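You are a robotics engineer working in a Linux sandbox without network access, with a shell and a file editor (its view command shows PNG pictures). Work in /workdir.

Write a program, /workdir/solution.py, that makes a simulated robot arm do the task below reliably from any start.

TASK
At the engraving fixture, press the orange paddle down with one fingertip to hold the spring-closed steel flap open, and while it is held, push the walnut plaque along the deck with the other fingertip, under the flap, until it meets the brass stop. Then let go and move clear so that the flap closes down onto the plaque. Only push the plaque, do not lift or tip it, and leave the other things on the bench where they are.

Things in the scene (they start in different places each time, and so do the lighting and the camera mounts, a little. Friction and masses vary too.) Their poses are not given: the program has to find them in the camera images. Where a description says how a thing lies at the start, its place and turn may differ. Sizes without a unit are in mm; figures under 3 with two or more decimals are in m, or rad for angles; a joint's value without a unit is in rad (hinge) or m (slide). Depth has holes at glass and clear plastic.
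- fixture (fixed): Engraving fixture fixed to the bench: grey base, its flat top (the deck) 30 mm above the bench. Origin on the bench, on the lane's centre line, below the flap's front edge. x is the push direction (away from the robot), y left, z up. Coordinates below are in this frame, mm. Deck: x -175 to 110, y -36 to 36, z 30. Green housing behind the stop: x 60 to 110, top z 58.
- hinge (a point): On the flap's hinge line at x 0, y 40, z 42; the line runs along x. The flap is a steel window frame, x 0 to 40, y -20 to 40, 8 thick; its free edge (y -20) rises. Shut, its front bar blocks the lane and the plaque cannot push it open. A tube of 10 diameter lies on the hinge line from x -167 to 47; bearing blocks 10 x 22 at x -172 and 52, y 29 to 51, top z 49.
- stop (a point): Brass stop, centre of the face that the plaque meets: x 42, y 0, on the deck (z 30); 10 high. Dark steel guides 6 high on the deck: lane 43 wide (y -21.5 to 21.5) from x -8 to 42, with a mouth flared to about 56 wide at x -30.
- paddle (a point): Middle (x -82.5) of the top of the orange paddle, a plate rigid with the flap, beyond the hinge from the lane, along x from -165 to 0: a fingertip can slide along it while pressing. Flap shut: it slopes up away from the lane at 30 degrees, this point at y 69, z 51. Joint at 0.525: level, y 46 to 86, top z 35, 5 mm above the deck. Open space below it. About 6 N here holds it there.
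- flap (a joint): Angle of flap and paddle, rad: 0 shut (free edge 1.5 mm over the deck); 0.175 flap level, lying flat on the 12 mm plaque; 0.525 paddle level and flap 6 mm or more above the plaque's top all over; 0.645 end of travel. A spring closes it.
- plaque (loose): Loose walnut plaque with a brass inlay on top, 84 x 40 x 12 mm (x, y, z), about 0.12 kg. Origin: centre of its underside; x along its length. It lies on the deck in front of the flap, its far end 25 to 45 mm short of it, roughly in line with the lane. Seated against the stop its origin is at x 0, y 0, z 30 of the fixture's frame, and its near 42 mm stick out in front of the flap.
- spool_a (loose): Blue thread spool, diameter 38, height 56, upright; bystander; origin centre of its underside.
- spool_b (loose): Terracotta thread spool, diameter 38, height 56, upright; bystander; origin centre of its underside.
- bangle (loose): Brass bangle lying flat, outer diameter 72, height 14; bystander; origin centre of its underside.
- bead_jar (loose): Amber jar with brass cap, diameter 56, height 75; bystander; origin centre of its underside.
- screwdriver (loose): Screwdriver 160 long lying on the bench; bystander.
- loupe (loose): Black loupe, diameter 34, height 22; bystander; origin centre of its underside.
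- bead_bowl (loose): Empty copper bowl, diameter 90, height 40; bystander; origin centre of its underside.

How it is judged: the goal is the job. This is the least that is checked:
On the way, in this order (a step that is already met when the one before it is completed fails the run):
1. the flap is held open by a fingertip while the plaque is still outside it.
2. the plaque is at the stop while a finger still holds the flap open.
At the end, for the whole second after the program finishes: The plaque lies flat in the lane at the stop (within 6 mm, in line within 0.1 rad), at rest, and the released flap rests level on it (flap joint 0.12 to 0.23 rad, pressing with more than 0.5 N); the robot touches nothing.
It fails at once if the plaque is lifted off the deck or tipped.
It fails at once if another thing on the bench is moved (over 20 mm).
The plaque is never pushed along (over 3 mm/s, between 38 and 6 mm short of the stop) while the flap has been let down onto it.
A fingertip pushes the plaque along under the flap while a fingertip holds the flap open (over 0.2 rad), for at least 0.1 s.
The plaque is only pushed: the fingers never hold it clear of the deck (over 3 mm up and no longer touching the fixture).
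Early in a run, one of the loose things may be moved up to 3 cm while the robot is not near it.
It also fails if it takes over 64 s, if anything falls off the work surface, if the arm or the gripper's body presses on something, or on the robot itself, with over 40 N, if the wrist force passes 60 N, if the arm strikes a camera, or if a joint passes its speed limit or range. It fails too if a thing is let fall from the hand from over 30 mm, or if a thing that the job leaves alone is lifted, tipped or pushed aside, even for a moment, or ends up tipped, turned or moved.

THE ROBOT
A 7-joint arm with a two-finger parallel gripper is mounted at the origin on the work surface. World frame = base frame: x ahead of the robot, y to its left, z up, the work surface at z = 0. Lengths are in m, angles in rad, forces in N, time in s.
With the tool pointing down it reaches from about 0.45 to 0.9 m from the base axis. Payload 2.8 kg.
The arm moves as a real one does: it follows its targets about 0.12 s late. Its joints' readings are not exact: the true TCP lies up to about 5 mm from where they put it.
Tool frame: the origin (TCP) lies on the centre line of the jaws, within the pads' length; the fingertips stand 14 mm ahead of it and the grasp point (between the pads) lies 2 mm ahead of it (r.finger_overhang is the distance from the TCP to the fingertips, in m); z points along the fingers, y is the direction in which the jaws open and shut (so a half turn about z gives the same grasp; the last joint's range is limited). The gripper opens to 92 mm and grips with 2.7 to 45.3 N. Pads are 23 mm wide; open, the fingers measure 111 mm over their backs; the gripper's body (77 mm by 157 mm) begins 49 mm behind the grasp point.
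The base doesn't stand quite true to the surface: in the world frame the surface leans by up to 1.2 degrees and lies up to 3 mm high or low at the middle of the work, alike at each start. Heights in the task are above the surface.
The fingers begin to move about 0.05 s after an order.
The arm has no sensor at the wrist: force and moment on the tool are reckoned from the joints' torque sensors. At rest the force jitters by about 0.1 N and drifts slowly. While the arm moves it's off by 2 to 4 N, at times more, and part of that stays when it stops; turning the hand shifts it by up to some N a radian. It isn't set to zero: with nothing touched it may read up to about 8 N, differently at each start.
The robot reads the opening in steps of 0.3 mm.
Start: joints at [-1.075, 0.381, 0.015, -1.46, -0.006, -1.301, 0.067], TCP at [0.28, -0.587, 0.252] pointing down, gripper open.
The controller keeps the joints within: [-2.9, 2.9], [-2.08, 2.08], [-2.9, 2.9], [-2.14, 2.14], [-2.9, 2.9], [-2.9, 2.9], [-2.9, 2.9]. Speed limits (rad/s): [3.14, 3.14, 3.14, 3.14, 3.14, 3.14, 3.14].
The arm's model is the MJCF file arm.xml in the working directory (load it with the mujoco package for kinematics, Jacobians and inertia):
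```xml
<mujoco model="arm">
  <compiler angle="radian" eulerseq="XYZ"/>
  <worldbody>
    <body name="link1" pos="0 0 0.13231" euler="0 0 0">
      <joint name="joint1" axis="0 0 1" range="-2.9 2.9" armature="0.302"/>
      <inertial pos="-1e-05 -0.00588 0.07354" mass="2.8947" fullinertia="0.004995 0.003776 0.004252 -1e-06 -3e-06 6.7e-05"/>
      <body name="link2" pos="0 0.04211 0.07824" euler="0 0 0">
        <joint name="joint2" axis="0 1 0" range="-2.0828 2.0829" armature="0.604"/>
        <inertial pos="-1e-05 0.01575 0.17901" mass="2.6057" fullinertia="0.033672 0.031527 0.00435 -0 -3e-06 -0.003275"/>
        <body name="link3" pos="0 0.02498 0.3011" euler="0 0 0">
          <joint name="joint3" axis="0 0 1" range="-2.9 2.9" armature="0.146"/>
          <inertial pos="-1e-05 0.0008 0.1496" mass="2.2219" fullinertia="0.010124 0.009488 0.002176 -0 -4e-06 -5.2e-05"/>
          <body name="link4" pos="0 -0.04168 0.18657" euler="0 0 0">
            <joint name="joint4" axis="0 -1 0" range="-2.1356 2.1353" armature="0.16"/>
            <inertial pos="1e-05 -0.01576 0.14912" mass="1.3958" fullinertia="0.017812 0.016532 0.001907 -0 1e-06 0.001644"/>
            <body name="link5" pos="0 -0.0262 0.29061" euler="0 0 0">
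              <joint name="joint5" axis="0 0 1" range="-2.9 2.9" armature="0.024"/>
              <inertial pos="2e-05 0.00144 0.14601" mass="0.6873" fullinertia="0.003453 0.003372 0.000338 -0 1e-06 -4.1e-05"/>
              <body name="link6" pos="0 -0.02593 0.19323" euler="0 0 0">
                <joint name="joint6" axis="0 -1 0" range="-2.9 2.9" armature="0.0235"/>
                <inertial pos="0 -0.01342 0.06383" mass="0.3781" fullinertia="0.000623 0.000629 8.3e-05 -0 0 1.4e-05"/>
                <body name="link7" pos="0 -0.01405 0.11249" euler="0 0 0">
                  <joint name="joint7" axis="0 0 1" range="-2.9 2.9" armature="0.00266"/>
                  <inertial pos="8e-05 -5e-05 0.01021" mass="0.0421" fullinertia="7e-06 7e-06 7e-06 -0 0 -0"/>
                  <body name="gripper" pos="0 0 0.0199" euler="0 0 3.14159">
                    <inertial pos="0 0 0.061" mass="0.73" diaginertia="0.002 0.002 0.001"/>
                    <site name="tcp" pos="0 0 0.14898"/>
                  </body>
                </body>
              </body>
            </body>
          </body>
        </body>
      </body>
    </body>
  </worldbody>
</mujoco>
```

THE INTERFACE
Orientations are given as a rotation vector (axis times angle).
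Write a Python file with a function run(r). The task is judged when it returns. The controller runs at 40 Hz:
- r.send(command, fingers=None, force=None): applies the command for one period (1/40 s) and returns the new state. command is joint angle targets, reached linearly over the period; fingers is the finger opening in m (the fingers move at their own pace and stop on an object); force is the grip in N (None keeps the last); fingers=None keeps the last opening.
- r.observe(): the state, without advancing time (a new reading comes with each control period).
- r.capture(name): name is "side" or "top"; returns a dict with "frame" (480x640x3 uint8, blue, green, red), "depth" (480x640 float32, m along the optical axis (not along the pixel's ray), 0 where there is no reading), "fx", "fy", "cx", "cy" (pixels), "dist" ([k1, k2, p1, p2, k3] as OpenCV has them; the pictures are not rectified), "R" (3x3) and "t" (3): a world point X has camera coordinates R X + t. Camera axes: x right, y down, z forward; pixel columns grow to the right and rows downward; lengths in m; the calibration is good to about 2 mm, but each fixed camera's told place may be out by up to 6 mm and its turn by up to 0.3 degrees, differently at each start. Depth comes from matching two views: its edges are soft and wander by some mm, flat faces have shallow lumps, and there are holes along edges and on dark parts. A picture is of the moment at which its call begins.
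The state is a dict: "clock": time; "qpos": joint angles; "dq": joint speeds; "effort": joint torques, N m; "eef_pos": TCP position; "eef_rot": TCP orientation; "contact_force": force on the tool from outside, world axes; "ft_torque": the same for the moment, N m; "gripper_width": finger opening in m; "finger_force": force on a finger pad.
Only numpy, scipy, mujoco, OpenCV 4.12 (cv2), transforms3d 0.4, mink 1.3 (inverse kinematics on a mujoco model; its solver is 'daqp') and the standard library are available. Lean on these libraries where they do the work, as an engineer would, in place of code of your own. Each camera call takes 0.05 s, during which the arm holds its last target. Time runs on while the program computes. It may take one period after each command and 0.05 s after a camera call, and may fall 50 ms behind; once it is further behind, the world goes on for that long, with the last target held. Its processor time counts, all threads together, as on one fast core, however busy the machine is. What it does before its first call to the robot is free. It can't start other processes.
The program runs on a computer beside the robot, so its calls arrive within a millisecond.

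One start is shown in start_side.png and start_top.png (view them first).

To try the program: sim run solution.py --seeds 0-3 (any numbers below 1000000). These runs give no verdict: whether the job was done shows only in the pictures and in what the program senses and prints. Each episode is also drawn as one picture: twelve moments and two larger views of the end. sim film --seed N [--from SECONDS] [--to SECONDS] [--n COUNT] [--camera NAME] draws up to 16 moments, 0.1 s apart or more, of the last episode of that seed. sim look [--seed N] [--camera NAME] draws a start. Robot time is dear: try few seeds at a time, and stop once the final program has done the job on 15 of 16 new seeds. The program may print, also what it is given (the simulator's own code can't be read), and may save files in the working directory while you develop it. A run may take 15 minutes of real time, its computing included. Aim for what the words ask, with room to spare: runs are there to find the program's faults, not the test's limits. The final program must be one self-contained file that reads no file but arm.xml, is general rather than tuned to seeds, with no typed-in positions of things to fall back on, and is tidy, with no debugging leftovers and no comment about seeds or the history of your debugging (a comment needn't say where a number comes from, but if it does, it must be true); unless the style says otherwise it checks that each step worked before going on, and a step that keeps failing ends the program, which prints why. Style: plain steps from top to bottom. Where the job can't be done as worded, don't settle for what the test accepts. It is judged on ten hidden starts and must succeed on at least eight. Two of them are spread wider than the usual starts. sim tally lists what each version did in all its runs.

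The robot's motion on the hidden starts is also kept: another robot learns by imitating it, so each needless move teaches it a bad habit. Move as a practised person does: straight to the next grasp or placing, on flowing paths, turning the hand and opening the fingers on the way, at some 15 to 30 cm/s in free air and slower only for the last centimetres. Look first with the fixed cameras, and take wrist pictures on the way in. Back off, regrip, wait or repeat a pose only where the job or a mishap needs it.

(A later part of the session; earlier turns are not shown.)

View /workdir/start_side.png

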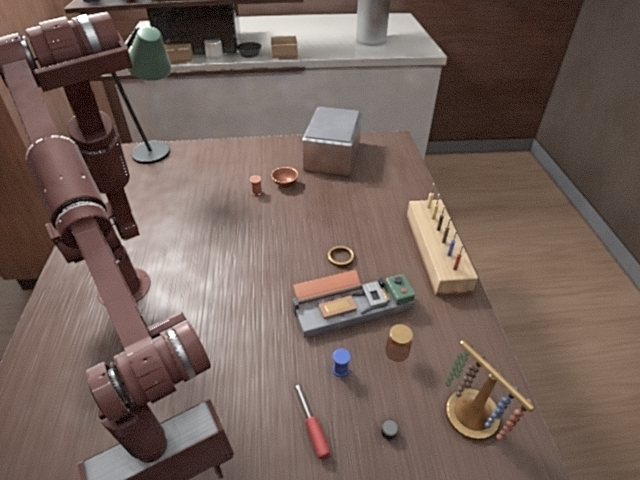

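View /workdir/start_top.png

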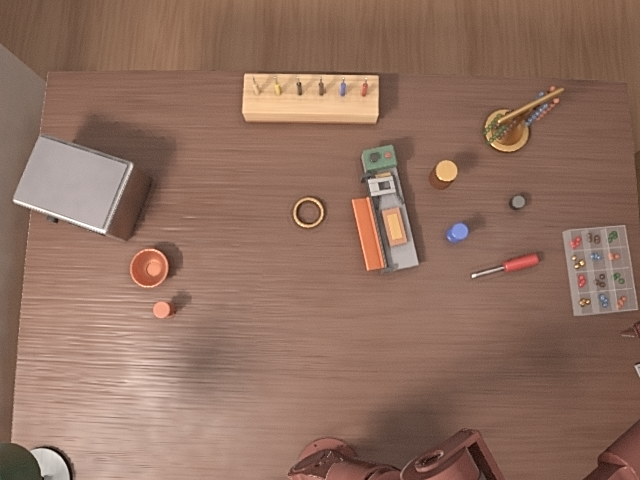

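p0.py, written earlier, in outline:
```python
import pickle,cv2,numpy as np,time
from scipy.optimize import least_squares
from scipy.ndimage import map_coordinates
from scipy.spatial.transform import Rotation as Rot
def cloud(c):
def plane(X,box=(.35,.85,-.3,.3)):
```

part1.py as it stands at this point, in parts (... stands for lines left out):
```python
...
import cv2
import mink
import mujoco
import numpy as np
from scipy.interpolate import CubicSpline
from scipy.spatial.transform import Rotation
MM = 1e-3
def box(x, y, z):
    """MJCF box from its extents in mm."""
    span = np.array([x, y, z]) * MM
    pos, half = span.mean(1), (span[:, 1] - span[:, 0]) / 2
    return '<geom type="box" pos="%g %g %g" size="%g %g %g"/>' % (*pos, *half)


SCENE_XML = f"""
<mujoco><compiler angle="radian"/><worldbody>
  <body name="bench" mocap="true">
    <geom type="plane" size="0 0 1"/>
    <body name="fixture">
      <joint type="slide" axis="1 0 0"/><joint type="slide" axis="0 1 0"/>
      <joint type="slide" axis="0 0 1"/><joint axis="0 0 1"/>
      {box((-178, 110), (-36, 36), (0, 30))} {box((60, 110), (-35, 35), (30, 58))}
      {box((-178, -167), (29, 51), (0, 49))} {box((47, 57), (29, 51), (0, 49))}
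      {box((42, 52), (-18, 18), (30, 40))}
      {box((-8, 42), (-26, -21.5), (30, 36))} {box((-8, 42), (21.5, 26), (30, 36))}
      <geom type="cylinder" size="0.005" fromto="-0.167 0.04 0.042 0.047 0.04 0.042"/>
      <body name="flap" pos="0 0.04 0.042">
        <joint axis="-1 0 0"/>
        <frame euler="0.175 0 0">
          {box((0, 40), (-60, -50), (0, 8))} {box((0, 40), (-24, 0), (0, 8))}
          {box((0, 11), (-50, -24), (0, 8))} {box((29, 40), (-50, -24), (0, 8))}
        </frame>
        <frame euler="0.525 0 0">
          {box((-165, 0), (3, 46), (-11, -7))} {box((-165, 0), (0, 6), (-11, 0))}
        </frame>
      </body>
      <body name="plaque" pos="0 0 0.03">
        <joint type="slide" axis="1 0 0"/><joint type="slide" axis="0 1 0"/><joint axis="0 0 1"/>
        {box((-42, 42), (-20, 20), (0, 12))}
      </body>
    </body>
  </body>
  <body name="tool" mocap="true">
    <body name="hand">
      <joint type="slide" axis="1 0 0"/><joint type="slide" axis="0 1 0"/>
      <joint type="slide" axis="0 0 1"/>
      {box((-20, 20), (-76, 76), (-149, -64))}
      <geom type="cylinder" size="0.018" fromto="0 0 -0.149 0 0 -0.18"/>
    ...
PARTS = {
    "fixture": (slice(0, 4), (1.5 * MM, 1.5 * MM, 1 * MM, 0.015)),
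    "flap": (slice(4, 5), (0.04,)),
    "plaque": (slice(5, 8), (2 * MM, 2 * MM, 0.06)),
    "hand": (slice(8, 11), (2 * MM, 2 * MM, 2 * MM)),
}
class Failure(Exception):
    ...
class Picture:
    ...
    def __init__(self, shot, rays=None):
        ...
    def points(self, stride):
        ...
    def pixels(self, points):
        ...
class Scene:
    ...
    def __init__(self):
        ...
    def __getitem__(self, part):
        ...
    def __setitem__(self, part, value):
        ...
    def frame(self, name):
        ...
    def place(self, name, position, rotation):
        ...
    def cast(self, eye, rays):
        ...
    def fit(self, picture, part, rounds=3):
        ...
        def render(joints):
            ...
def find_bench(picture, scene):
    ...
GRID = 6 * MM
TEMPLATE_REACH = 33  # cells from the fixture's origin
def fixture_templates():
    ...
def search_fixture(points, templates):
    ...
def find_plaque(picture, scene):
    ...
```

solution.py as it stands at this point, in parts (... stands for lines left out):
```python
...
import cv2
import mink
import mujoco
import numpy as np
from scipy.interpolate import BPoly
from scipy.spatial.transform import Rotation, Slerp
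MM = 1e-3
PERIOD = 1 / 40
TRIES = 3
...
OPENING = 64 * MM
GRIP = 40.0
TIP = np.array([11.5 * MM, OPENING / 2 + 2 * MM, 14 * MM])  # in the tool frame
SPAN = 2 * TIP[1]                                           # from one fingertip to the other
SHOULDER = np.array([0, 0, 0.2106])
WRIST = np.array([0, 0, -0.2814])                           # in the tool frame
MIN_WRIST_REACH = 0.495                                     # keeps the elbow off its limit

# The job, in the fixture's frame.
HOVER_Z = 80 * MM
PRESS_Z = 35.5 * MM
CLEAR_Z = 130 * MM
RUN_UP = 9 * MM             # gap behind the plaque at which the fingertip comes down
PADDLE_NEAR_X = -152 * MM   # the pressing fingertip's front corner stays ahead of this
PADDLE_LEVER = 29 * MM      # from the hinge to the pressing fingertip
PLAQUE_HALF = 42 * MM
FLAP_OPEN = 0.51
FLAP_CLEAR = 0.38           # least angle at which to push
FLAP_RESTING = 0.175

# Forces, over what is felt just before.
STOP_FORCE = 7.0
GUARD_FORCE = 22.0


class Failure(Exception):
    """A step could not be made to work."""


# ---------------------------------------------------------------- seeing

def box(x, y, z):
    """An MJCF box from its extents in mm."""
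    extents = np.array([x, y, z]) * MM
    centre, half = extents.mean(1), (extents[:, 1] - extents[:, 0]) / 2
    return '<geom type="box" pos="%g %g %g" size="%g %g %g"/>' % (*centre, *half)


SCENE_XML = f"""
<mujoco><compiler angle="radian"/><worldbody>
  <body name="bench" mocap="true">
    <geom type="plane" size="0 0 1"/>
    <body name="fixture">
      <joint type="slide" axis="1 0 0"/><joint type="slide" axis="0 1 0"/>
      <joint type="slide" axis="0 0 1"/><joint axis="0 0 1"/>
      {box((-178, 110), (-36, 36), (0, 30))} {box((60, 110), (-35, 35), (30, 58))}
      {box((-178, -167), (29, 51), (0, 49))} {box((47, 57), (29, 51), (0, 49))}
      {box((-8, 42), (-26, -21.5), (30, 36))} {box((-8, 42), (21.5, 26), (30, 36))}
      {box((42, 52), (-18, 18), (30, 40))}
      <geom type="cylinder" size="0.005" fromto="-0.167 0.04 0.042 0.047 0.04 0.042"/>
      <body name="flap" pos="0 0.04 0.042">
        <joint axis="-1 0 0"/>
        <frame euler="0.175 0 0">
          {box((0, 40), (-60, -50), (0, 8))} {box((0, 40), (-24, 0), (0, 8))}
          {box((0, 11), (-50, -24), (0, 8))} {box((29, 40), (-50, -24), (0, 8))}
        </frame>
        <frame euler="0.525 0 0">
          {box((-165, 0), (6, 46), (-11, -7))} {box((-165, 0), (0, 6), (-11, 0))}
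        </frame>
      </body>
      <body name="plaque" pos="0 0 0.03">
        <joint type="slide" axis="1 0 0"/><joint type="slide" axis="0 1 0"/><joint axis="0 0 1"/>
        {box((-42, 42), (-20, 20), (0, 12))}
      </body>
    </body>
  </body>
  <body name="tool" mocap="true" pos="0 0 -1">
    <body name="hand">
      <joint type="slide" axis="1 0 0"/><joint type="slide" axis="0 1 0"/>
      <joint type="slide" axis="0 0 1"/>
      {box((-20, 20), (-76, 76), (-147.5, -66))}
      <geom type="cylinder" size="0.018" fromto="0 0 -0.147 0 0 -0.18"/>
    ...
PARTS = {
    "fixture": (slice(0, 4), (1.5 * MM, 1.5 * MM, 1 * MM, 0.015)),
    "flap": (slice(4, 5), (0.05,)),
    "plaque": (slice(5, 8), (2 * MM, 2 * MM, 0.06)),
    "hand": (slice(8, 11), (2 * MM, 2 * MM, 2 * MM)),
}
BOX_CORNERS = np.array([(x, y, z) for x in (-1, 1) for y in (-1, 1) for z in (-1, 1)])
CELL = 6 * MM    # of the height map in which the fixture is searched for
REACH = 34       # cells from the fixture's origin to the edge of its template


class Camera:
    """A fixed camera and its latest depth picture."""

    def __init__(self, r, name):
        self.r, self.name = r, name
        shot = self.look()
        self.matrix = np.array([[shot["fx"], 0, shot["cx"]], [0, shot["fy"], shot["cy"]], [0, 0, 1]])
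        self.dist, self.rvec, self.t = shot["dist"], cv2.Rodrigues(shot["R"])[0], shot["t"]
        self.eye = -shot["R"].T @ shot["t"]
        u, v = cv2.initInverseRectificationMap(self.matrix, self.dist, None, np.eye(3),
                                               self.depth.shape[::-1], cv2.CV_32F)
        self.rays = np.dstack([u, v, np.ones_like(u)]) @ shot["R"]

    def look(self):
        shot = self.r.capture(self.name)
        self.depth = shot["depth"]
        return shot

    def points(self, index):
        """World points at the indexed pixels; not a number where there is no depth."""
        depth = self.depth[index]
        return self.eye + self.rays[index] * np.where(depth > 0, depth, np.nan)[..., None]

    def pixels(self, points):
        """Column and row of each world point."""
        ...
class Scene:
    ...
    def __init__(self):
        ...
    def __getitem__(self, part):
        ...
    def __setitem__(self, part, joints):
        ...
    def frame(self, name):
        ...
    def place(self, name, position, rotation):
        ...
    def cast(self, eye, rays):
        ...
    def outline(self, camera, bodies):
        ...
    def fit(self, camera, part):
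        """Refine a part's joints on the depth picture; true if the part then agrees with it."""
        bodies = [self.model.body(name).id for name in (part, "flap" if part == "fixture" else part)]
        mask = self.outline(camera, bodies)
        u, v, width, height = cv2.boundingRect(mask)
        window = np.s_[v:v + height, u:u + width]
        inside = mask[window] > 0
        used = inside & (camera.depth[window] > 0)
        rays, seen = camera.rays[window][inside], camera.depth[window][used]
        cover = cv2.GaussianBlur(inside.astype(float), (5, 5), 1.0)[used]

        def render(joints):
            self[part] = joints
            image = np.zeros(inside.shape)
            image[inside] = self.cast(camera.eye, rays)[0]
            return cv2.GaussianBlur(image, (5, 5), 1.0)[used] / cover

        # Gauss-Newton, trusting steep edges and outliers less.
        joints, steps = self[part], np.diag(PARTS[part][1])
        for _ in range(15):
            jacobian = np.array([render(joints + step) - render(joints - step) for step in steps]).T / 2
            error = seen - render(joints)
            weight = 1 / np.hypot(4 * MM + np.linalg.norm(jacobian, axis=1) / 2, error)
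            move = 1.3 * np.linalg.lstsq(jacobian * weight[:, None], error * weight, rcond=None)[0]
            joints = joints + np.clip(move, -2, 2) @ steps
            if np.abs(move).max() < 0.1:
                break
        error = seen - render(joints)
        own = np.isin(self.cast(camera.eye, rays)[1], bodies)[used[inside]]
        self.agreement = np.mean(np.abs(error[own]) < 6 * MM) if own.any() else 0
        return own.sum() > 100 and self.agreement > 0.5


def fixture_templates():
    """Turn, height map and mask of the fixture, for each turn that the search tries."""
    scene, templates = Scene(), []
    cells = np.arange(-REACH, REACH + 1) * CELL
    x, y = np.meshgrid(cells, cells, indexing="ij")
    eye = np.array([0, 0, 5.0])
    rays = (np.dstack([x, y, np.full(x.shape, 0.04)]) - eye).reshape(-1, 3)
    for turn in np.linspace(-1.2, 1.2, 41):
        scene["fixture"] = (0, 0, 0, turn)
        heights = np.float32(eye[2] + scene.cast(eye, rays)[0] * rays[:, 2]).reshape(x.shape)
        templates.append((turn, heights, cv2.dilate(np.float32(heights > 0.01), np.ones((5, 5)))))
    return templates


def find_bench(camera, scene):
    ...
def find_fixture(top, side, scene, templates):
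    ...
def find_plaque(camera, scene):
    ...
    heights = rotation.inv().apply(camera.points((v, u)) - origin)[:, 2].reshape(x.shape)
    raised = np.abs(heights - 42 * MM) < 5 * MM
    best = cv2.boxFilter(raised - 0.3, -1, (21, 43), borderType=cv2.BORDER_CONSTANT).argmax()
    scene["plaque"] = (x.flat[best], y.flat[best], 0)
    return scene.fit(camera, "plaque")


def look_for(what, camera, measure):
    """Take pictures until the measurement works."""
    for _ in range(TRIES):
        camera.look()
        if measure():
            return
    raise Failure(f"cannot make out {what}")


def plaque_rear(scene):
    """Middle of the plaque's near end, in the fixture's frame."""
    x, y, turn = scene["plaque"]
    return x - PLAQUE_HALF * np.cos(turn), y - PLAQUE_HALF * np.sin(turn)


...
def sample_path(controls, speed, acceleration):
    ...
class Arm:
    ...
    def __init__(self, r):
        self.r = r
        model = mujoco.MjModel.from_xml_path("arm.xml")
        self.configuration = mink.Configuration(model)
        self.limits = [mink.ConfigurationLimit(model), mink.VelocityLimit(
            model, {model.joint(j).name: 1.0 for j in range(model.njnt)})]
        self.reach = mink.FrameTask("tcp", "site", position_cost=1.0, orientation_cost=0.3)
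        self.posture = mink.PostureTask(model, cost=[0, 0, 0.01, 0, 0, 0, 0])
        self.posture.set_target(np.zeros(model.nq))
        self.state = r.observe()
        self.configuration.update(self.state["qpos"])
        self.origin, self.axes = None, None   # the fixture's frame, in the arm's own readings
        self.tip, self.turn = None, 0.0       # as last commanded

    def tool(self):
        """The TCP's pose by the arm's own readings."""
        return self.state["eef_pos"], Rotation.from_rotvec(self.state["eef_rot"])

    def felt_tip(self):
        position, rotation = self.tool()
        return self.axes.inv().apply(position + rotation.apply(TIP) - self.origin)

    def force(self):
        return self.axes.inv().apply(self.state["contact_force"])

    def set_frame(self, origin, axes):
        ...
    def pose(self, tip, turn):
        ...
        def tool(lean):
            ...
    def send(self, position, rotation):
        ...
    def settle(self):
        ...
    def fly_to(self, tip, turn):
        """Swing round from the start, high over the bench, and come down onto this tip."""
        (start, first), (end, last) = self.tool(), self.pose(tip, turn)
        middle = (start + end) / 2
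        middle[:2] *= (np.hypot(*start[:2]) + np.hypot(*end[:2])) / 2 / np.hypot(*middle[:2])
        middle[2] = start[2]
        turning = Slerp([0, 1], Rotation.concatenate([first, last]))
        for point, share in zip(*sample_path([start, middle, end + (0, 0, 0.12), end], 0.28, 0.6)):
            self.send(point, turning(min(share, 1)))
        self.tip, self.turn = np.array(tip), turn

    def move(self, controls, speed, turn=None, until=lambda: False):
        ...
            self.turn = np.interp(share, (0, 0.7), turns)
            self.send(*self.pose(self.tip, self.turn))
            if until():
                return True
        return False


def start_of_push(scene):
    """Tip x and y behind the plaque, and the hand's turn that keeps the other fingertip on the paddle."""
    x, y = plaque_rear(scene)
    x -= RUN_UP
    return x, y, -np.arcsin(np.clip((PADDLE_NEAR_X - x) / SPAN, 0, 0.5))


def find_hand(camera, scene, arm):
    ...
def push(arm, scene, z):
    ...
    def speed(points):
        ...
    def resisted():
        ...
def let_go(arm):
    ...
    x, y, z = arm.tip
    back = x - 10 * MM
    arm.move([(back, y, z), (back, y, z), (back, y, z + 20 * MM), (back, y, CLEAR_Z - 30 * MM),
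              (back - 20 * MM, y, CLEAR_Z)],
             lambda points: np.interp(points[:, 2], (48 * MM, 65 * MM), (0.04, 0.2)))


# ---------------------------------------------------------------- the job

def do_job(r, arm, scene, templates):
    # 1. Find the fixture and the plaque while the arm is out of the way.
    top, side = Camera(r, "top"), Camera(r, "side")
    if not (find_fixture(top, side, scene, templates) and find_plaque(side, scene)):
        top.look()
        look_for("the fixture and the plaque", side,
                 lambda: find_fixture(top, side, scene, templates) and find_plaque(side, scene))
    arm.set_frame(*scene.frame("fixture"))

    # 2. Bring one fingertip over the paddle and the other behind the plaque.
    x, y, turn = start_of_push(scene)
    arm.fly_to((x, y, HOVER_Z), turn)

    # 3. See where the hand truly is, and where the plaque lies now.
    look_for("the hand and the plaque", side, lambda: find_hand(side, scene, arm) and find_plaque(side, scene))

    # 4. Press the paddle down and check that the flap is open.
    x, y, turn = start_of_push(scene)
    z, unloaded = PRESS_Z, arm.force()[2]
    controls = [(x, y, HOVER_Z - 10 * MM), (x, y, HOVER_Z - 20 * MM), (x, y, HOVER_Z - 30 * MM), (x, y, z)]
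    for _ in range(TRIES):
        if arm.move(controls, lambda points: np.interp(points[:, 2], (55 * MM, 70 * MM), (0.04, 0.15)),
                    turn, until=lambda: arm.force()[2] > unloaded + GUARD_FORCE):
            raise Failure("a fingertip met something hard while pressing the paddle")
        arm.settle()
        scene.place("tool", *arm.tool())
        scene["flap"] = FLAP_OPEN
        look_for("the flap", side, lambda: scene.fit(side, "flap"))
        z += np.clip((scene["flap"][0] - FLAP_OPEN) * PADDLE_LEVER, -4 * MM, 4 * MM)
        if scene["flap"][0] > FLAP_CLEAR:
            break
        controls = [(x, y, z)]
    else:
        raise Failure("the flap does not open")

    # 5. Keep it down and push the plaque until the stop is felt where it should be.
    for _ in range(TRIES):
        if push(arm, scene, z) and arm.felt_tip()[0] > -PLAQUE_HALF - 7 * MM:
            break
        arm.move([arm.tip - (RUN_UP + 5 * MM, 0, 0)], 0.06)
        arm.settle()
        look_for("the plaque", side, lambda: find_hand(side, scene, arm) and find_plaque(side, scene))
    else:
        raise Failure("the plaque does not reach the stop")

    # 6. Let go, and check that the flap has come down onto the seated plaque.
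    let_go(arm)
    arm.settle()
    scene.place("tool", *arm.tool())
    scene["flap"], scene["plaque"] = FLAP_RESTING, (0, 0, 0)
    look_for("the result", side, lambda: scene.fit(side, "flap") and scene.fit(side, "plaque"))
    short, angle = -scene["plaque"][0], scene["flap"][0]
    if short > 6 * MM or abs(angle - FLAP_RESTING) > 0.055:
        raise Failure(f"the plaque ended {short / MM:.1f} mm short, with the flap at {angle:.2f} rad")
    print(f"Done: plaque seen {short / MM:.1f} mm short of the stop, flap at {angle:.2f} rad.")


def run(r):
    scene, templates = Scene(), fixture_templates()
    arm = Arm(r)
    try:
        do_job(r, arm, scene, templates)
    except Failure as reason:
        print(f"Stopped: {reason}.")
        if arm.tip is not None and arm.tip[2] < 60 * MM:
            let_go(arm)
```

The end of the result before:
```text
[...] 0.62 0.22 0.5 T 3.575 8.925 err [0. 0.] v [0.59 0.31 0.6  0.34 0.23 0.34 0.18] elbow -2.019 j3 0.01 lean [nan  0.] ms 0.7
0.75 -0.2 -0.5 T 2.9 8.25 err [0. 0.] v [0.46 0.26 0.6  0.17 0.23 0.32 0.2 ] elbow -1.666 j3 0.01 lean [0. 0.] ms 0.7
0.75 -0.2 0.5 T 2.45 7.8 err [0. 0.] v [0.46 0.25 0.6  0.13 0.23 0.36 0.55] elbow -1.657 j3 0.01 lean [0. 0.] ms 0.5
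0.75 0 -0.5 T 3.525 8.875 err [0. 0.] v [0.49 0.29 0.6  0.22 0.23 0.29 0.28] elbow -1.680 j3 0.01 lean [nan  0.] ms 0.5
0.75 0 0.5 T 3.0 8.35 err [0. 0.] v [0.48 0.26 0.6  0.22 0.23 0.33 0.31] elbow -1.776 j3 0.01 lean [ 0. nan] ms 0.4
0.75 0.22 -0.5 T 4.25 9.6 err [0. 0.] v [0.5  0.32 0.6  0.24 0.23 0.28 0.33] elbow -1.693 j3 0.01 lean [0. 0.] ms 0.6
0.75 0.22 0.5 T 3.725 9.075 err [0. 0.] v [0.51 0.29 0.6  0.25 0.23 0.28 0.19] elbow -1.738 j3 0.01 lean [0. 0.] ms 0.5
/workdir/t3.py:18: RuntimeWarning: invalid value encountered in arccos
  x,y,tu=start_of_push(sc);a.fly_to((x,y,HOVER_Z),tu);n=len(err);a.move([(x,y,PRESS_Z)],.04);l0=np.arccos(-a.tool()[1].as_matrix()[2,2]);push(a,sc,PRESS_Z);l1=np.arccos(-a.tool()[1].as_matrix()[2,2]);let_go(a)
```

```bash
cd /workdir; python3 - <<'E'
s=open('solution.py').read()
s=s.replace('''        self.posture.set_target(np.zeros(model.nq))
        self.state = r.observe()
''','''        self.state = r.observe()
        self.posture.set_target(self.state["qpos"])
''')
open('solution.py','w').write(s)
E
cat > wrap.txt <<'E'

import pickle, hashlib
_run=run; _fit=Scene.fit; _send=Arm.send; LOG=[]; SHOTS=[]; G={}
def fit(self,cam,part):
    ok=_fit(self,cam,part); G['scene']=self
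    print('  t=%.2f'%cam.r.observe()['clock'],part,np.round(self[part]*1000,1),ok,'%.2f'%getattr(self,'agreement',0)); return ok
Scene.fit=fit
def send(self,p,R):
    _send(self,p,R); G['arm']=self
    LOG.append(np.r_[self.state['clock'],self.axes.inv().apply(p+R.apply(TIP)-self.origin),self.felt_tip(),self.force(),self.state['gripper_width']])
Arm.send=send
class P:
    def __init__(s,r): s.r=r; s.send=r.send; s.observe=r.observe; s.finger_overhang=r.finger_overhang
    def capture(s,n):
        st=s.r.observe(); c=s.r.capture(n); SHOTS.append((n,c,st)); return c
def run(r):
    p=P(r); _run(p); p.capture('top')
    k=len([1 for i in range(999) if __import__('os').path.exists(f'data/r{i}.pkl')])
    n=hashlib.md5(SHOTS[0][1]['frame'].tobytes()).hexdigest()[:6]; print('LOG',n)
    pickle.dump(dict(log=np.array(LOG),shots=SHOTS,qpos=G['scene'].data.qpos.copy(),fix=[G['scene'].frame('fixture')[0],G['scene'].frame('fixture')[1].as_rotvec()]),open(f'data/r_{n}.pkl','wb'))
E
cat > plot.py <<'E'
import pickle,sys,numpy as np,cv2
rows=[]
for n in sys.argv[1:]:
    L=pickle.load(open(f'data/r_{n}.pkl','rb'))['log'];L=L[np.argmax(L[:,3]<.085):];t=L[:,0]-L[0,0]
    im=np.full((400,1500,3),255,np.uint8)
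    for k in range(0,400,50): cv2.line(im,(0,k),(1500,k),(220,)*3)
    for k in range(0,1500,100): cv2.line(im,(k,0),(k,400),(220,)*3)
    def pl(y,c): cv2.polylines(im,[np.c_[t*200,200-y].astype(np.int32)],False,c,1,cv2.LINE_AA)
    F=L[:,7:10]-L[5,7:10]
    pl(F[:,0]*10,(0,0,255));pl(F[:,1]*10,(0,160,0));pl(F[:,2]*10,(255,0,0))
    pl((L[:,4]+.042)*2000,(0,0,0));pl((L[:,6]-.035)*5000,(200,0,200))
    cv2.putText(im,n+' F xyz=rgb 5N/div; x black 25mm/div; z magenta 10mm/div; .5s/div',(5,15),0,.5,(0,0,0));rows.append(im)
cv2.imwrite('pics/p.png',np.vstack(rows))
E
cat solution.py wrap.txt > dev.py; sim run dev.py --seeds 0,6,3
```

```text
seed 0: ran (10.84 s, 0.17 s of it while the program computed)
  peaks (forces smoothed over 0.04 s; joint_speed as a share of its limit): {'wrist_N': 14.5, 'joint_speed': 0.17}
  printed:
      t=0.27 fixture [ 634.9  -94.4    0.  -296.6] True 0.89
      t=0.27 plaque [-70.4   2.7  17.2] True 0.94
      t=3.24 hand [-2.7  2.7  1.3] True 0.69
      t=3.24 plaque [-70.2   2.8  -2.7] True 0.96
      t=4.37 flap [565.1] True 0.77
      t=7.42 hand [-2.8  2.2  2.1] True 0.64
      t=7.42 plaque [ 1.7 -1.7 -8.8] True 0.89
      t=9.49 flap [183.5] True 0.87
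      t=9.49 plaque [ 1.  -1.6 48.2] True 0.96
    Done: plaque seen -1.0 mm short of the stop, flap at 0.18 rad.
    LOG b08b29
seed 6: ran (9.87 s, 0.17 s of it while the program computed)
  peaks (forces smoothed over 0.04 s; joint_speed as a share of its limit): {'wrist_N': 19.65, 'joint_speed': 0.2}
  printed:
      t=0.28 fixture [521.8 125.1  -0.8 162.9] True 0.88
      t=0.28 plaque [-70.3   2.7 -28.7] True 0.93
      t=3.67 hand [-0.1 -0.6 -2.5] True 0.60
      t=3.67 plaque [-70.9   2.3 -79.3] True 0.94
      t=4.83 flap [556.3] True 0.55
      t=8.53 flap [154.5] True 0.79
      t=8.53 plaque [  -4.     0.5 -115.7] True 0.89
    Done: plaque seen 4.0 mm short of the stop, flap at 0.15 rad.
    LOG 26edd1
seed 3: ran (9.67 s, 0.15 s of it while the program computed)
  peaks (forces smoothed over 0.04 s; joint_speed as a share of its limit): {'wrist_N': 17.27, 'joint_speed': 0.19}
  printed:
      t=0.25 fixture [ 6.026e+02  3.500e+01 -5.000e-01  2.166e+02] True 0.90
      t=0.25 plaque [-80.5  -1.2  87.4] True 0.94
      t=3.33 hand [-1.6  0.8  5.3] True 0.70
      t=3.33 plaque [-80.6  -1.   79.3] True 0.93
      t=4.40 flap [537.8] True 0.68
      t=8.32 flap [193.4] True 0.86
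      t=8.32 plaque [ 2.4  2.5 15.9] True 0.87
    Done: plaque seen -2.4 mm short of the stop, flap at 0.19 rad.
    LOG 7dea23
seed 0 drawn, picture: /workdir/pics/film_13_0.png
seed 3 drawn, picture: /workdir/pics/film_13_3.png
seed 6 drawn, picture: /workdir/pics/film_13_6.png
3 run
```

```bash
cd /workdir; python3 plot.py b08b29 26edd1 7dea23
cat > shots.py <<'E'
import pickle,sys,numpy as np,cv2
from p0 import *
rows=[]
for n in sys.argv[1:]:
    d=pickle.load(open(f'data/r_{n}.pkl','rb'));O,F=d['fix'][0],Rot.from_rotvec(d['fix'][1]);row=[]
    S=d['shots'];S=[S[2],S[3],S[-2],S[-1]]
    for nm,c,st in S:
        u,v=proj(c,O+F.apply([-.05,.02,.05])).astype(int)
        row.append(cv2.resize(c['frame'][v-38:v+38,u-48:u+48],None,fx=5,fy=5,interpolation=cv2.INTER_CUBIC))
    rows.append(np.hstack(row))
cv2.imwrite('pics/s.png',np.vstack(rows))
E
python3 shots.py b08b29 26edd1 7dea23
```

View /workdir/pics/p.png

View /workdir/pics/s.png

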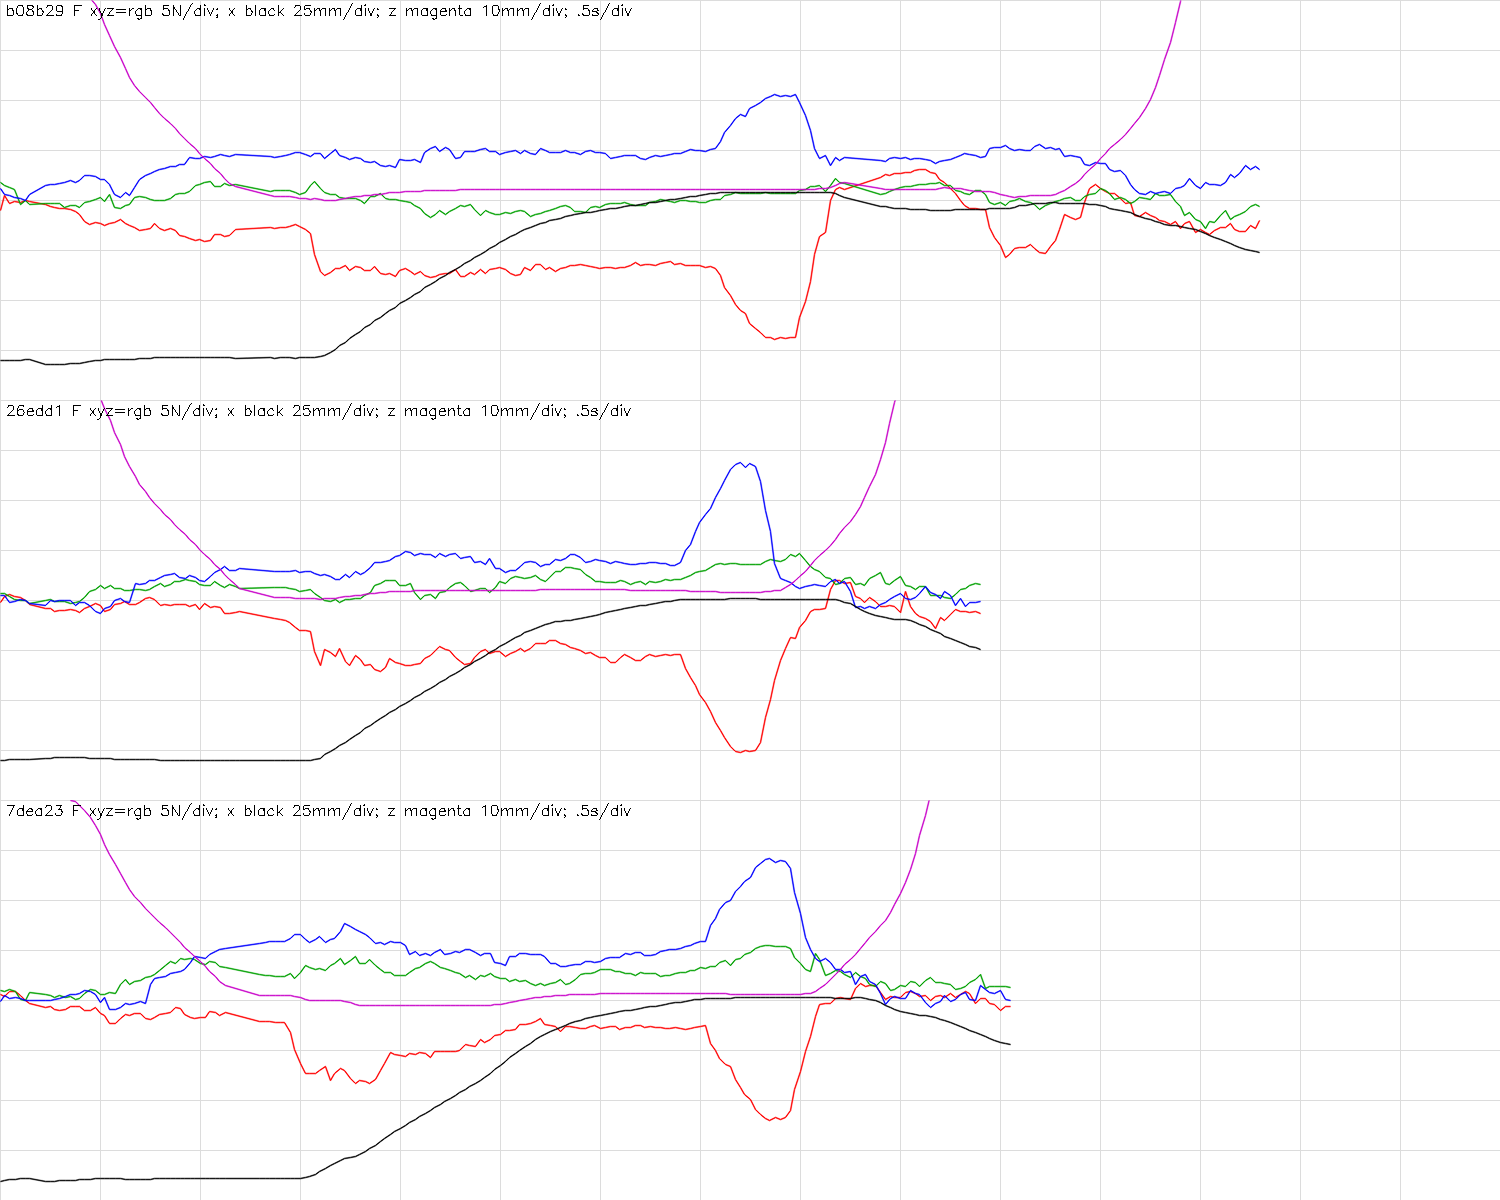

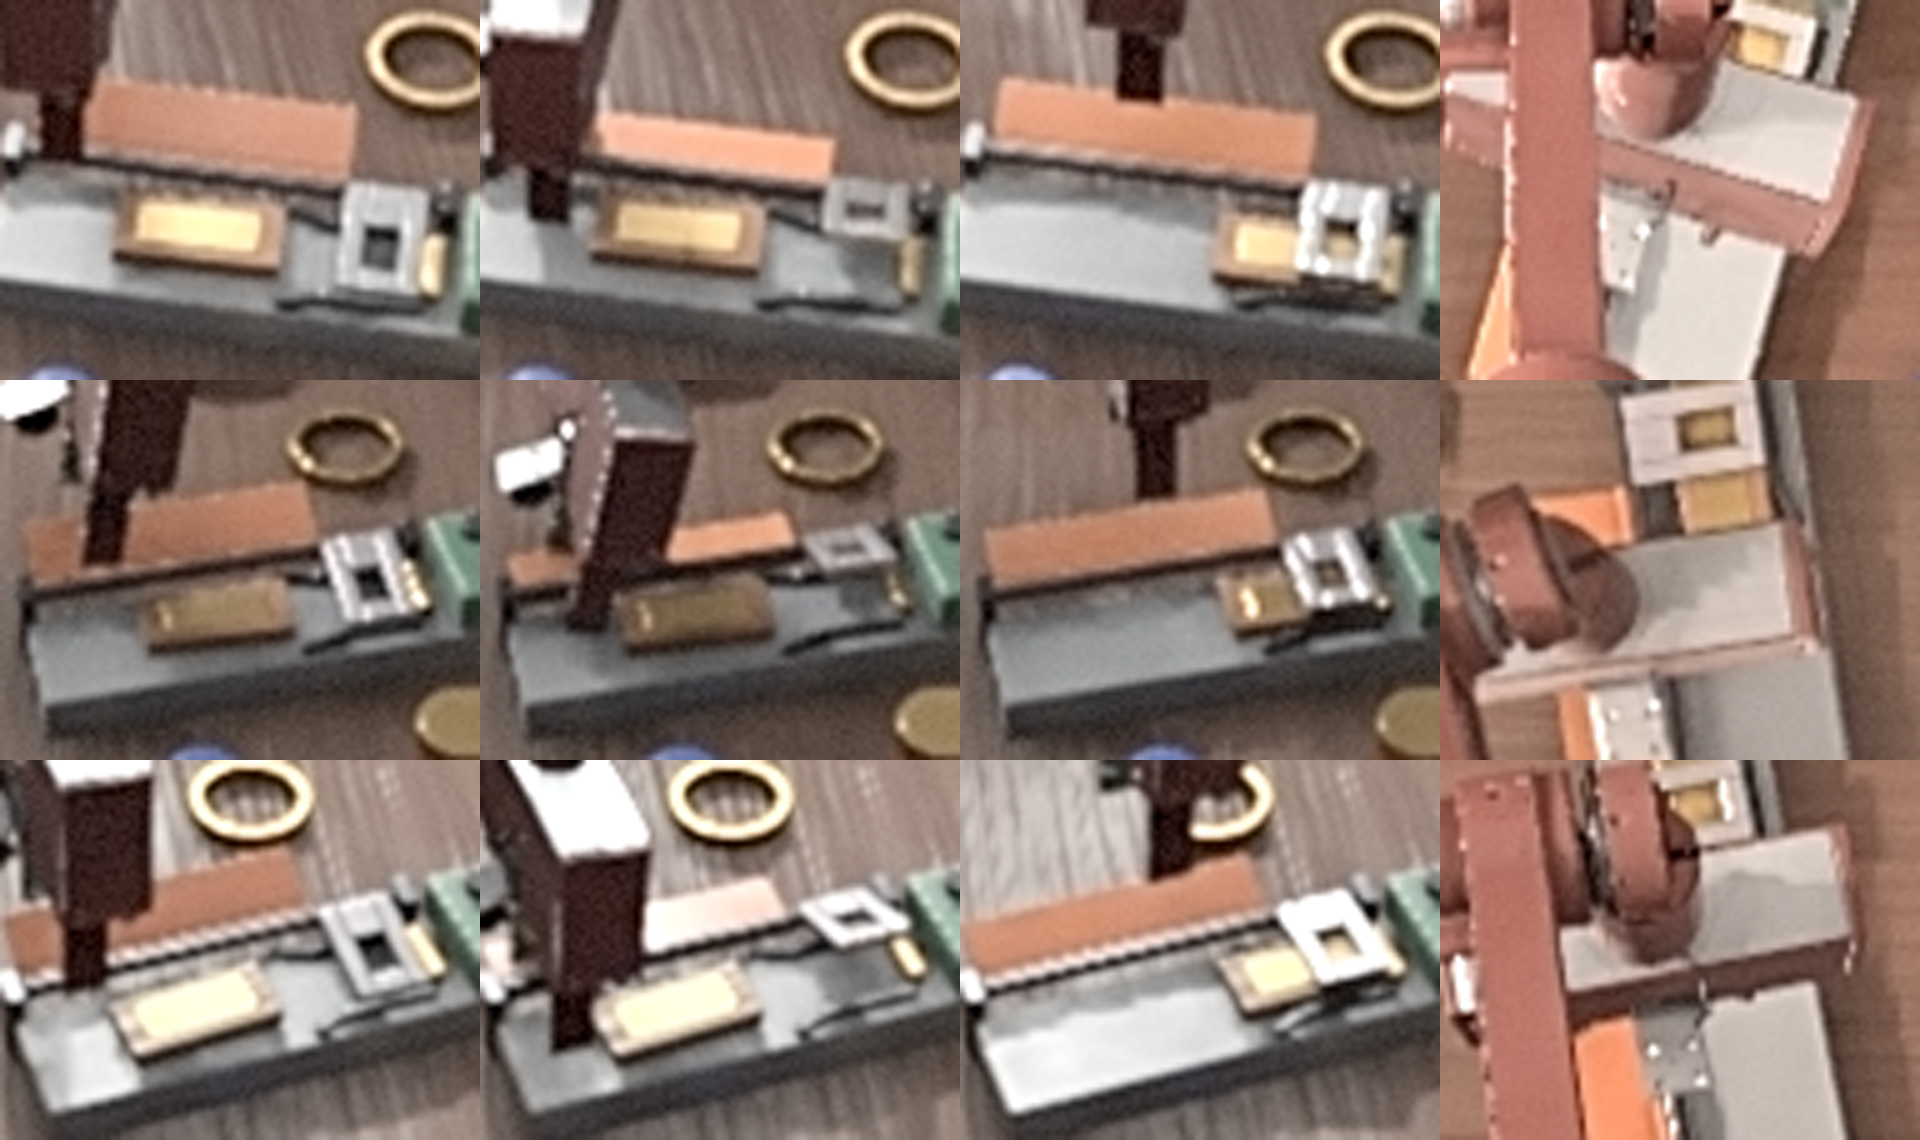

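```bash
cd /workdir; python3 - <<'E'
s=open('solution.py').read()
def rep(a,b):
    global s
    assert s.count(a)==1,a
    s=s.replace(a,b)
def between(a,b,new):
    global s
    i=s.index(a);j=s.index(b,i) if b else len(s)
    s=s[:i]+new+s[j:]
rep('(-147.5, -66)','(-149, -66)');rep('0 0 -0.147 0','0 0 -0.149 0')
rep('STOP_FORCE = 7.0','STOP_FORCE = 5.0')
rep('FLAP_OPEN = 0.51','FLAP_OPEN = 0.52')
rep('PRESS_Z = 35.5 * MM','PRESS_Z = 35 * MM')
rep('PLAQUE_HALF = 42 * MM\n','PLAQUE_HALF = 42 * MM\nSEATED_X = -PLAQUE_HALF     # of the tip, with the plaque at the stop\n')
between('class Camera:','    def points(','''class Camera:
    """A fixed camera, its latest depth picture and the arm's state at that moment."""

    def __init__(self, r, name):
        self.r, self.name, self.rays = r, name, None

    def look(self):
        self.state = self.r.observe()
        shot = self.r.capture(self.name)
        self.depth = shot["depth"]
        if self.rays is None:
            self.matrix = np.array([[shot["fx"], 0, shot["cx"]], [0, shot["fy"], shot["cy"]], [0, 0, 1]])
            self.dist, self.rvec, self.t = shot["dist"], cv2.Rodrigues(shot["R"])[0], shot["t"]
            self.eye = -shot["R"].T @ shot["t"]
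            u, v = cv2.initInverseRectificationMap(self.matrix, self.dist, None, np.eye(3),
                                                   self.depth.shape[::-1], cv2.CV_32F)
            self.rays = np.dstack([u, v, np.ones_like(u)]) @ shot["R"]

''')
rep('''# ---------------------------------------------------------------- seeing
''','''def tool_pose(state):
    """The TCP's pose by the arm's own readings."""
    return state["eef_pos"], Rotation.from_rotvec(state["eef_rot"])


# ---------------------------------------------------------------- seeing
''')
rep('''        bodies = [self.model.body(name).id for name in (part, "flap" if part == "fixture" else part)]
''','''        self.place("tool", *tool_pose(camera.state))
        bodies = [self.model.body(name).id for name in (("fixture", "flap") if part == "fixture" else (part,))]
''')
between('        error = seen - render(joints)\n        own','def fixture_templates','''        self[part] = joints

        # Judge by the part's own pixels, leaving out those that something else hides.
        distance, body = self.cast(camera.eye, camera.rays[window][used])
        error = seen - distance
        own = np.isin(body, bodies) & (error > -40 * MM)
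        return own.sum() > 100 and np.mean(np.abs(error[own]) < 6 * MM) > 0.55


''')
between('def look_for','def plaque_rear','''def look_until(check, cameras, complaint):
    """Take pictures until the check passes on them."""
    for _ in range(TRIES):
        for camera in cameras:
            camera.look()
        if check():
            return
    raise Failure(complaint)


''')
between('    def tool(self):','    def felt_tip','')
rep('position, rotation = self.tool()','position, rotation = tool_pose(self.state)')
rep('= self.tool(), self.pose(tip, turn)','= tool_pose(self.state), self.pose(tip, turn)')
rep('''    def felt_tip(self):
''','''    def felt_tip(self):
        """Where the tip is, rather than where it was sent."""
''')
between('def start_of_push',None,'''# ---------------------------------------------------------------- the job

def start_of_push(scene):
    """Tip x and y behind the plaque, and the hand's turn that keeps the other fingertip on the paddle."""
    x, y = plaque_rear(scene)
    x -= RUN_UP
    return x, y, -np.arcsin(np.clip((PADDLE_NEAR_X - x) / SPAN, 0, 0.5))


def find_hand(camera, scene, arm):
    """Fit the hand in the picture and give the arm the fixture's frame in its own readings."""
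    if not scene.fit(camera, "hand"):
        return False
    origin, axes = scene.frame("fixture")
    arm.set_frame(origin - (scene.frame("hand")[0] - scene.frame("tool")[0]), axes)
    return True


def press(arm, controls, turn):
    """Come down on the paddle, slowly for the last centimetres."""
    unloaded = arm.force()[2]
    if arm.move(controls, lambda points: np.interp(points[:, 2], (52 * MM, 68 * MM), (0.04, 0.15)),
                turn, until=lambda: arm.force()[2] > unloaded + GUARD_FORCE):
        raise Failure("a fingertip met something hard while pressing the paddle")
    arm.settle()


def push(arm, scene, z):
    """Slide along the paddle, steering the plaque onto the lane's centre line; true if it seats."""
    x, y = plaque_rear(scene)
    lined_up = max(x, -70 * MM)
    controls = [((arm.tip[0] + x) / 2, y, z), (x, y, z), ((x + lined_up) / 2, y / 2, z),
                ((x + lined_up) / 2, 0, z), (lined_up, 0, z), (SEATED_X + 14 * MM, 0, z)]
    resistance, progress = [-arm.force()[0]], [arm.felt_tip()[0]]

    def speed(points):
        return np.interp(points[:, 0], (SEATED_X - 18 * MM, SEATED_X - 3 * MM), (0.06, 0.018))

    def blocked():
        resistance.append(-arm.force()[0])
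        progress.append(arm.felt_tip()[0])
        at_stop = (progress[-1] > SEATED_X - 8 * MM and np.ptp(progress[-5:]) < 0.4 * MM
                   and resistance[-1] > np.median(resistance[-30:]) + STOP_FORCE)
        return at_stop or resistance[-1] > resistance[0] + GUARD_FORCE

    return arm.move(controls, speed, turn=0.0, until=blocked) and progress[-1] > SEATED_X - 8 * MM


def let_go(arm):
    """Draw back off the plaque before rising, let the paddle up gently, and rise clear."""
    x, y, z = arm.tip
    x -= 20 * MM
    arm.move([(x, y, z), (x, y, z), (x, y, z), (x, y, z + 40 * MM), (x - 15 * MM, y, CLEAR_Z)],
             lambda points: np.interp(points[:, 2], (48 * MM, 62 * MM), (0.05, 0.2)))
    arm.settle()


def looks_finished(camera, scene):
    """Whether the picture shows the plaque at the stop and the flap lying on it."""
    scene["flap"], scene["plaque"] = FLAP_RESTING, (0, 0, 0)
    return (scene.fit(camera, "flap") and abs(scene["flap"][0] - FLAP_RESTING) < 0.05
            and scene.fit(camera, "plaque") and abs(scene["plaque"][0]) < 6 * MM)


def run(r):
    scene, templates = Scene(), fixture_templates()
    arm, top, side = Arm(r), Camera(r, "top"), Camera(r, "side")
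    try:
        # 1. Find the fixture and the plaque while the arm is out of the way.
        look_until(lambda: find_fixture(top, side, scene, templates) and find_plaque(side, scene),
                   [top, side], "cannot find the fixture with the plaque on it")
        arm.set_frame(*scene.frame("fixture"))

        # 2. Bring one fingertip over the paddle and the other behind the plaque.
        x, y, turn = start_of_push(scene)
        arm.fly_to((x, y, HOVER_Z), turn)

        # 3. See where the hand truly is, and where the plaque lies now.
        look_until(lambda: find_hand(side, scene, arm) and find_plaque(side, scene),
                   [side], "cannot make out the hand and the plaque")

        # 4. Press the paddle down. The flap's angle tells how high the fingertips really are.
        x, y, turn = start_of_push(scene)
        controls = [(x, y, z) for z in np.linspace(HOVER_Z, PRESS_Z, 5)[1:]]
        for _ in range(TRIES):
            press(arm, controls, turn)
            scene["flap"] = FLAP_OPEN
            look_until(lambda: scene.fit(side, "flap"), [side], "cannot make out the flap")
            angle = scene["flap"][0]
            z = arm.felt_tip()[2] + np.clip((angle - FLAP_OPEN) * PADDLE_LEVER, -5 * MM, 5 * MM)
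            if angle > FLAP_CLEAR:
                break
            controls = [(x, y, z)]
        else:
            raise Failure("the flap does not open")

        # 5. Keep the paddle down and push until the stop is felt where it should be.
        for _ in range(TRIES):
            if push(arm, scene, z):
                break
            arm.move([(arm.felt_tip()[0] - RUN_UP, arm.tip[1], z)], 0.06)
            arm.settle()
            look_until(lambda: find_hand(side, scene, arm) and find_plaque(side, scene),
                       [side], "cannot make out the hand and the plaque")
        else:
            raise Failure("the plaque does not reach the stop")

        # 6. Let go, move clear and check the result.
        let_go(arm)
        look_until(lambda: looks_finished(side, scene), [side],
                   "the flap is not seen resting on the plaque at the stop")
        print("Done: the plaque is at the stop and the flap rests on it.")
    except Failure as reason:
        print(f"Stopped: {reason}.")
        if arm.tip is not None and arm.tip[2] < 60 * MM:
            let_go(arm)
''')
open('solution.py','w').write(s)
w=open('wrap.txt').read()
w=w.replace("ok,'%.2f'%getattr(self,'agreement',0))","ok,G.get('ag'))").replace("np.round(self[part]*1000,1)","np.round(self[part]*1000,1).tolist()")
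open('wrap.txt','w').write(w)
E
cat > mkdev.sh <<'E'
sed 's/^        return own.sum() > 100 and/        G["ag"]=(int(own.sum()),round(float(np.mean(np.abs(error[own]) < 6 * MM)),2))\n&/' solution.py | cat - wrap.txt > dev.py
E
sh mkdev.sh; sim run dev.py --seeds 0,10-14 | tee out1.txt
```

```text
seed 0: ran (9.37 s, 0.19 s of it while the program computed)
  peaks (forces smoothed over 0.04 s; joint_speed as a share of its limit): {'wrist_N': 16.6, 'joint_speed': 0.17}
  printed:
      t=0.29 fixture [634.9, -94.4, 0.0, -296.6] True (4220, 0.85)
      t=0.29 plaque [-70.4, 2.7, 17.2] True (512, 0.9)
      t=3.27 hand [-3.3, 2.0, 2.7] True (1433, 0.75)
      t=3.27 plaque [-70.7, 1.9, 14.0] True (509, 0.91)
      t=4.34 flap [561.1] True (629, 0.6)
      t=8.02 flap [171.9] True (1075, 0.81)
      t=8.02 plaque [1.1, 1.3, 27.5] True (336, 0.91)
    Done: the plaque is at the stop and the flap rests on it.
    LOG b08b29
seed 10: ran (9.14 s, 0.14 s of it while the program computed)
  peaks (forces smoothed over 0.04 s; joint_speed as a share of its limit): {'wrist_N': 18.47, 'joint_speed': 0.19}
  printed:
      t=0.24 fixture [558.5, -55.0, -0.2, 162.9] True (4169, 0.86)
      t=0.24 plaque [-80.2, -3.5, 0.8] True (523, 0.96)
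      t=2.99 hand [-8.1, -6.7, 0.2] True (1700, 0.75)
      t=2.99 plaque [-79.6, -2.3, 5.6] True (527, 0.96)
      t=4.12 flap [546.3] True (562, 0.65)
      t=7.79 flap [187.8] True (1056, 0.83)
      t=7.79 plaque [1.7, 3.2, -59.8] True (325, 0.89)
    Done: the plaque is at the stop and the flap rests on it.
    LOG 591b1e
seed 11: ran (10.21 s, 0.23 s of it while the program computed)
  peaks (forces smoothed over 0.04 s; joint_speed as a share of its limit): {'wrist_N': 14.83, 'joint_speed': 0.19}
  printed:
      t=0.33 fixture [583.8, 85.9, -0.1, -281.5] True (3178, 0.83)
      t=0.33 plaque [-81.6, 2.5, -30.0] True (381, 0.84)
      t=3.86 hand [-0.1, 4.8, -4.2] True (1245, 0.73)
      t=3.86 plaque [-80.0, 2.7, 19.2] True (376, 0.85)
      t=4.98 flap [545.2] True (511, 0.57)
      t=8.86 flap [166.6] True (806, 0.8)
      t=8.86 plaque [0.5, 2.2, -9.7] True (245, 0.86)
    Done: the plaque is at the stop and the flap rests on it.
    LOG d15db3
seed 12: ran (9.64 s, 0.17 s of it while the program computed)
  peaks (forces smoothed over 0.04 s; joint_speed as a share of its limit): {'wrist_N': 17.51, 'joint_speed': 0.19}
  printed:
      t=0.27 fixture [551.0, -6.6, 0.2, -195.8] True (3796, 0.85)
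      t=0.27 plaque [-79.1, -1.6, -65.7] True (461, 0.9)
      t=3.39 hand [-7.5, 0.3, 1.1] True (1082, 0.8)
      t=3.39 plaque [-77.9, -3.7, -46.4] True (462, 0.88)
      t=4.52 flap [538.1] True (570, 0.69)
      t=8.29 flap [183.3] True (958, 0.8)
      t=8.29 plaque [0.8, 2.4, -15.7] True (305, 0.92)
    Done: the plaque is at the stop and the flap rests on it.
    LOG 24ca83
seed 13: ran (9.57 s, 0.29 s of it while the program computed)
  peaks (forces smoothed over 0.04 s; joint_speed as a share of its limit): {'wrist_N': 16.43, 'joint_speed': 0.17}
  printed:
      t=0.39 fixture [666.3, -29.4, 0.0, -25.4] True (3845, 0.85)
      t=0.39 plaque [-72.8, 1.0, 13.8] True (467, 0.9)
      t=3.49 hand [-5.3, 2.4, -0.4] True (1229, 0.75)
      t=3.49 plaque [-73.9, 1.3, 22.3] True (468, 0.92)
      t=4.59 flap [523.8] True (545, 0.63)
      t=8.22 flap [175.2] True (980, 0.85)
      t=8.22 plaque [-1.4, -0.5, -26.4] True (300, 0.94)
    Done: the plaque is at the stop and the flap rests on it.
    LOG afea50
seed 14: ran (9.56 s, 0.21 s of it while the program computed)
  peaks (forces smoothed over 0.04 s; joint_speed as a share of its limit): {'wrist_N': 15.16, 'joint_speed': 0.18}
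  printed:
      t=0.31 fixture [619.4, -73.3, -0.2, -184.7] True (3918, 0.85)
      t=0.31 plaque [-81.7, 0.9, -38.7] True (481, 0.93)
      t=3.28 hand [-3.4, 3.4, 4.8] True (1148, 0.75)
      t=3.28 plaque [-82.2, 1.0, -51.3] True (480, 0.91)
      t=4.36 flap [570.8] True (612, 0.68)
      t=8.21 flap [213.5] True (1027, 0.81)
      t=8.21 plaque [1.9, 2.2, -50.3] True (317, 0.89)
    Done: the plaque is at the stop and the flap rests on it.
    LOG 11442b
seed 0 drawn, picture: /workdir/pics/film_19_0.png
seed 10 drawn, picture: /workdir/pics/film_19_10.png
seed 11 drawn, picture: /workdir/pics/film_19_11.png
seed 12 drawn, picture: /workdir/pics/film_19_12.png
seed 13 drawn, picture: /workdir/pics/film_19_13.png
seed 14 drawn, picture: /workdir/pics/film_19_14.png
6 run
```

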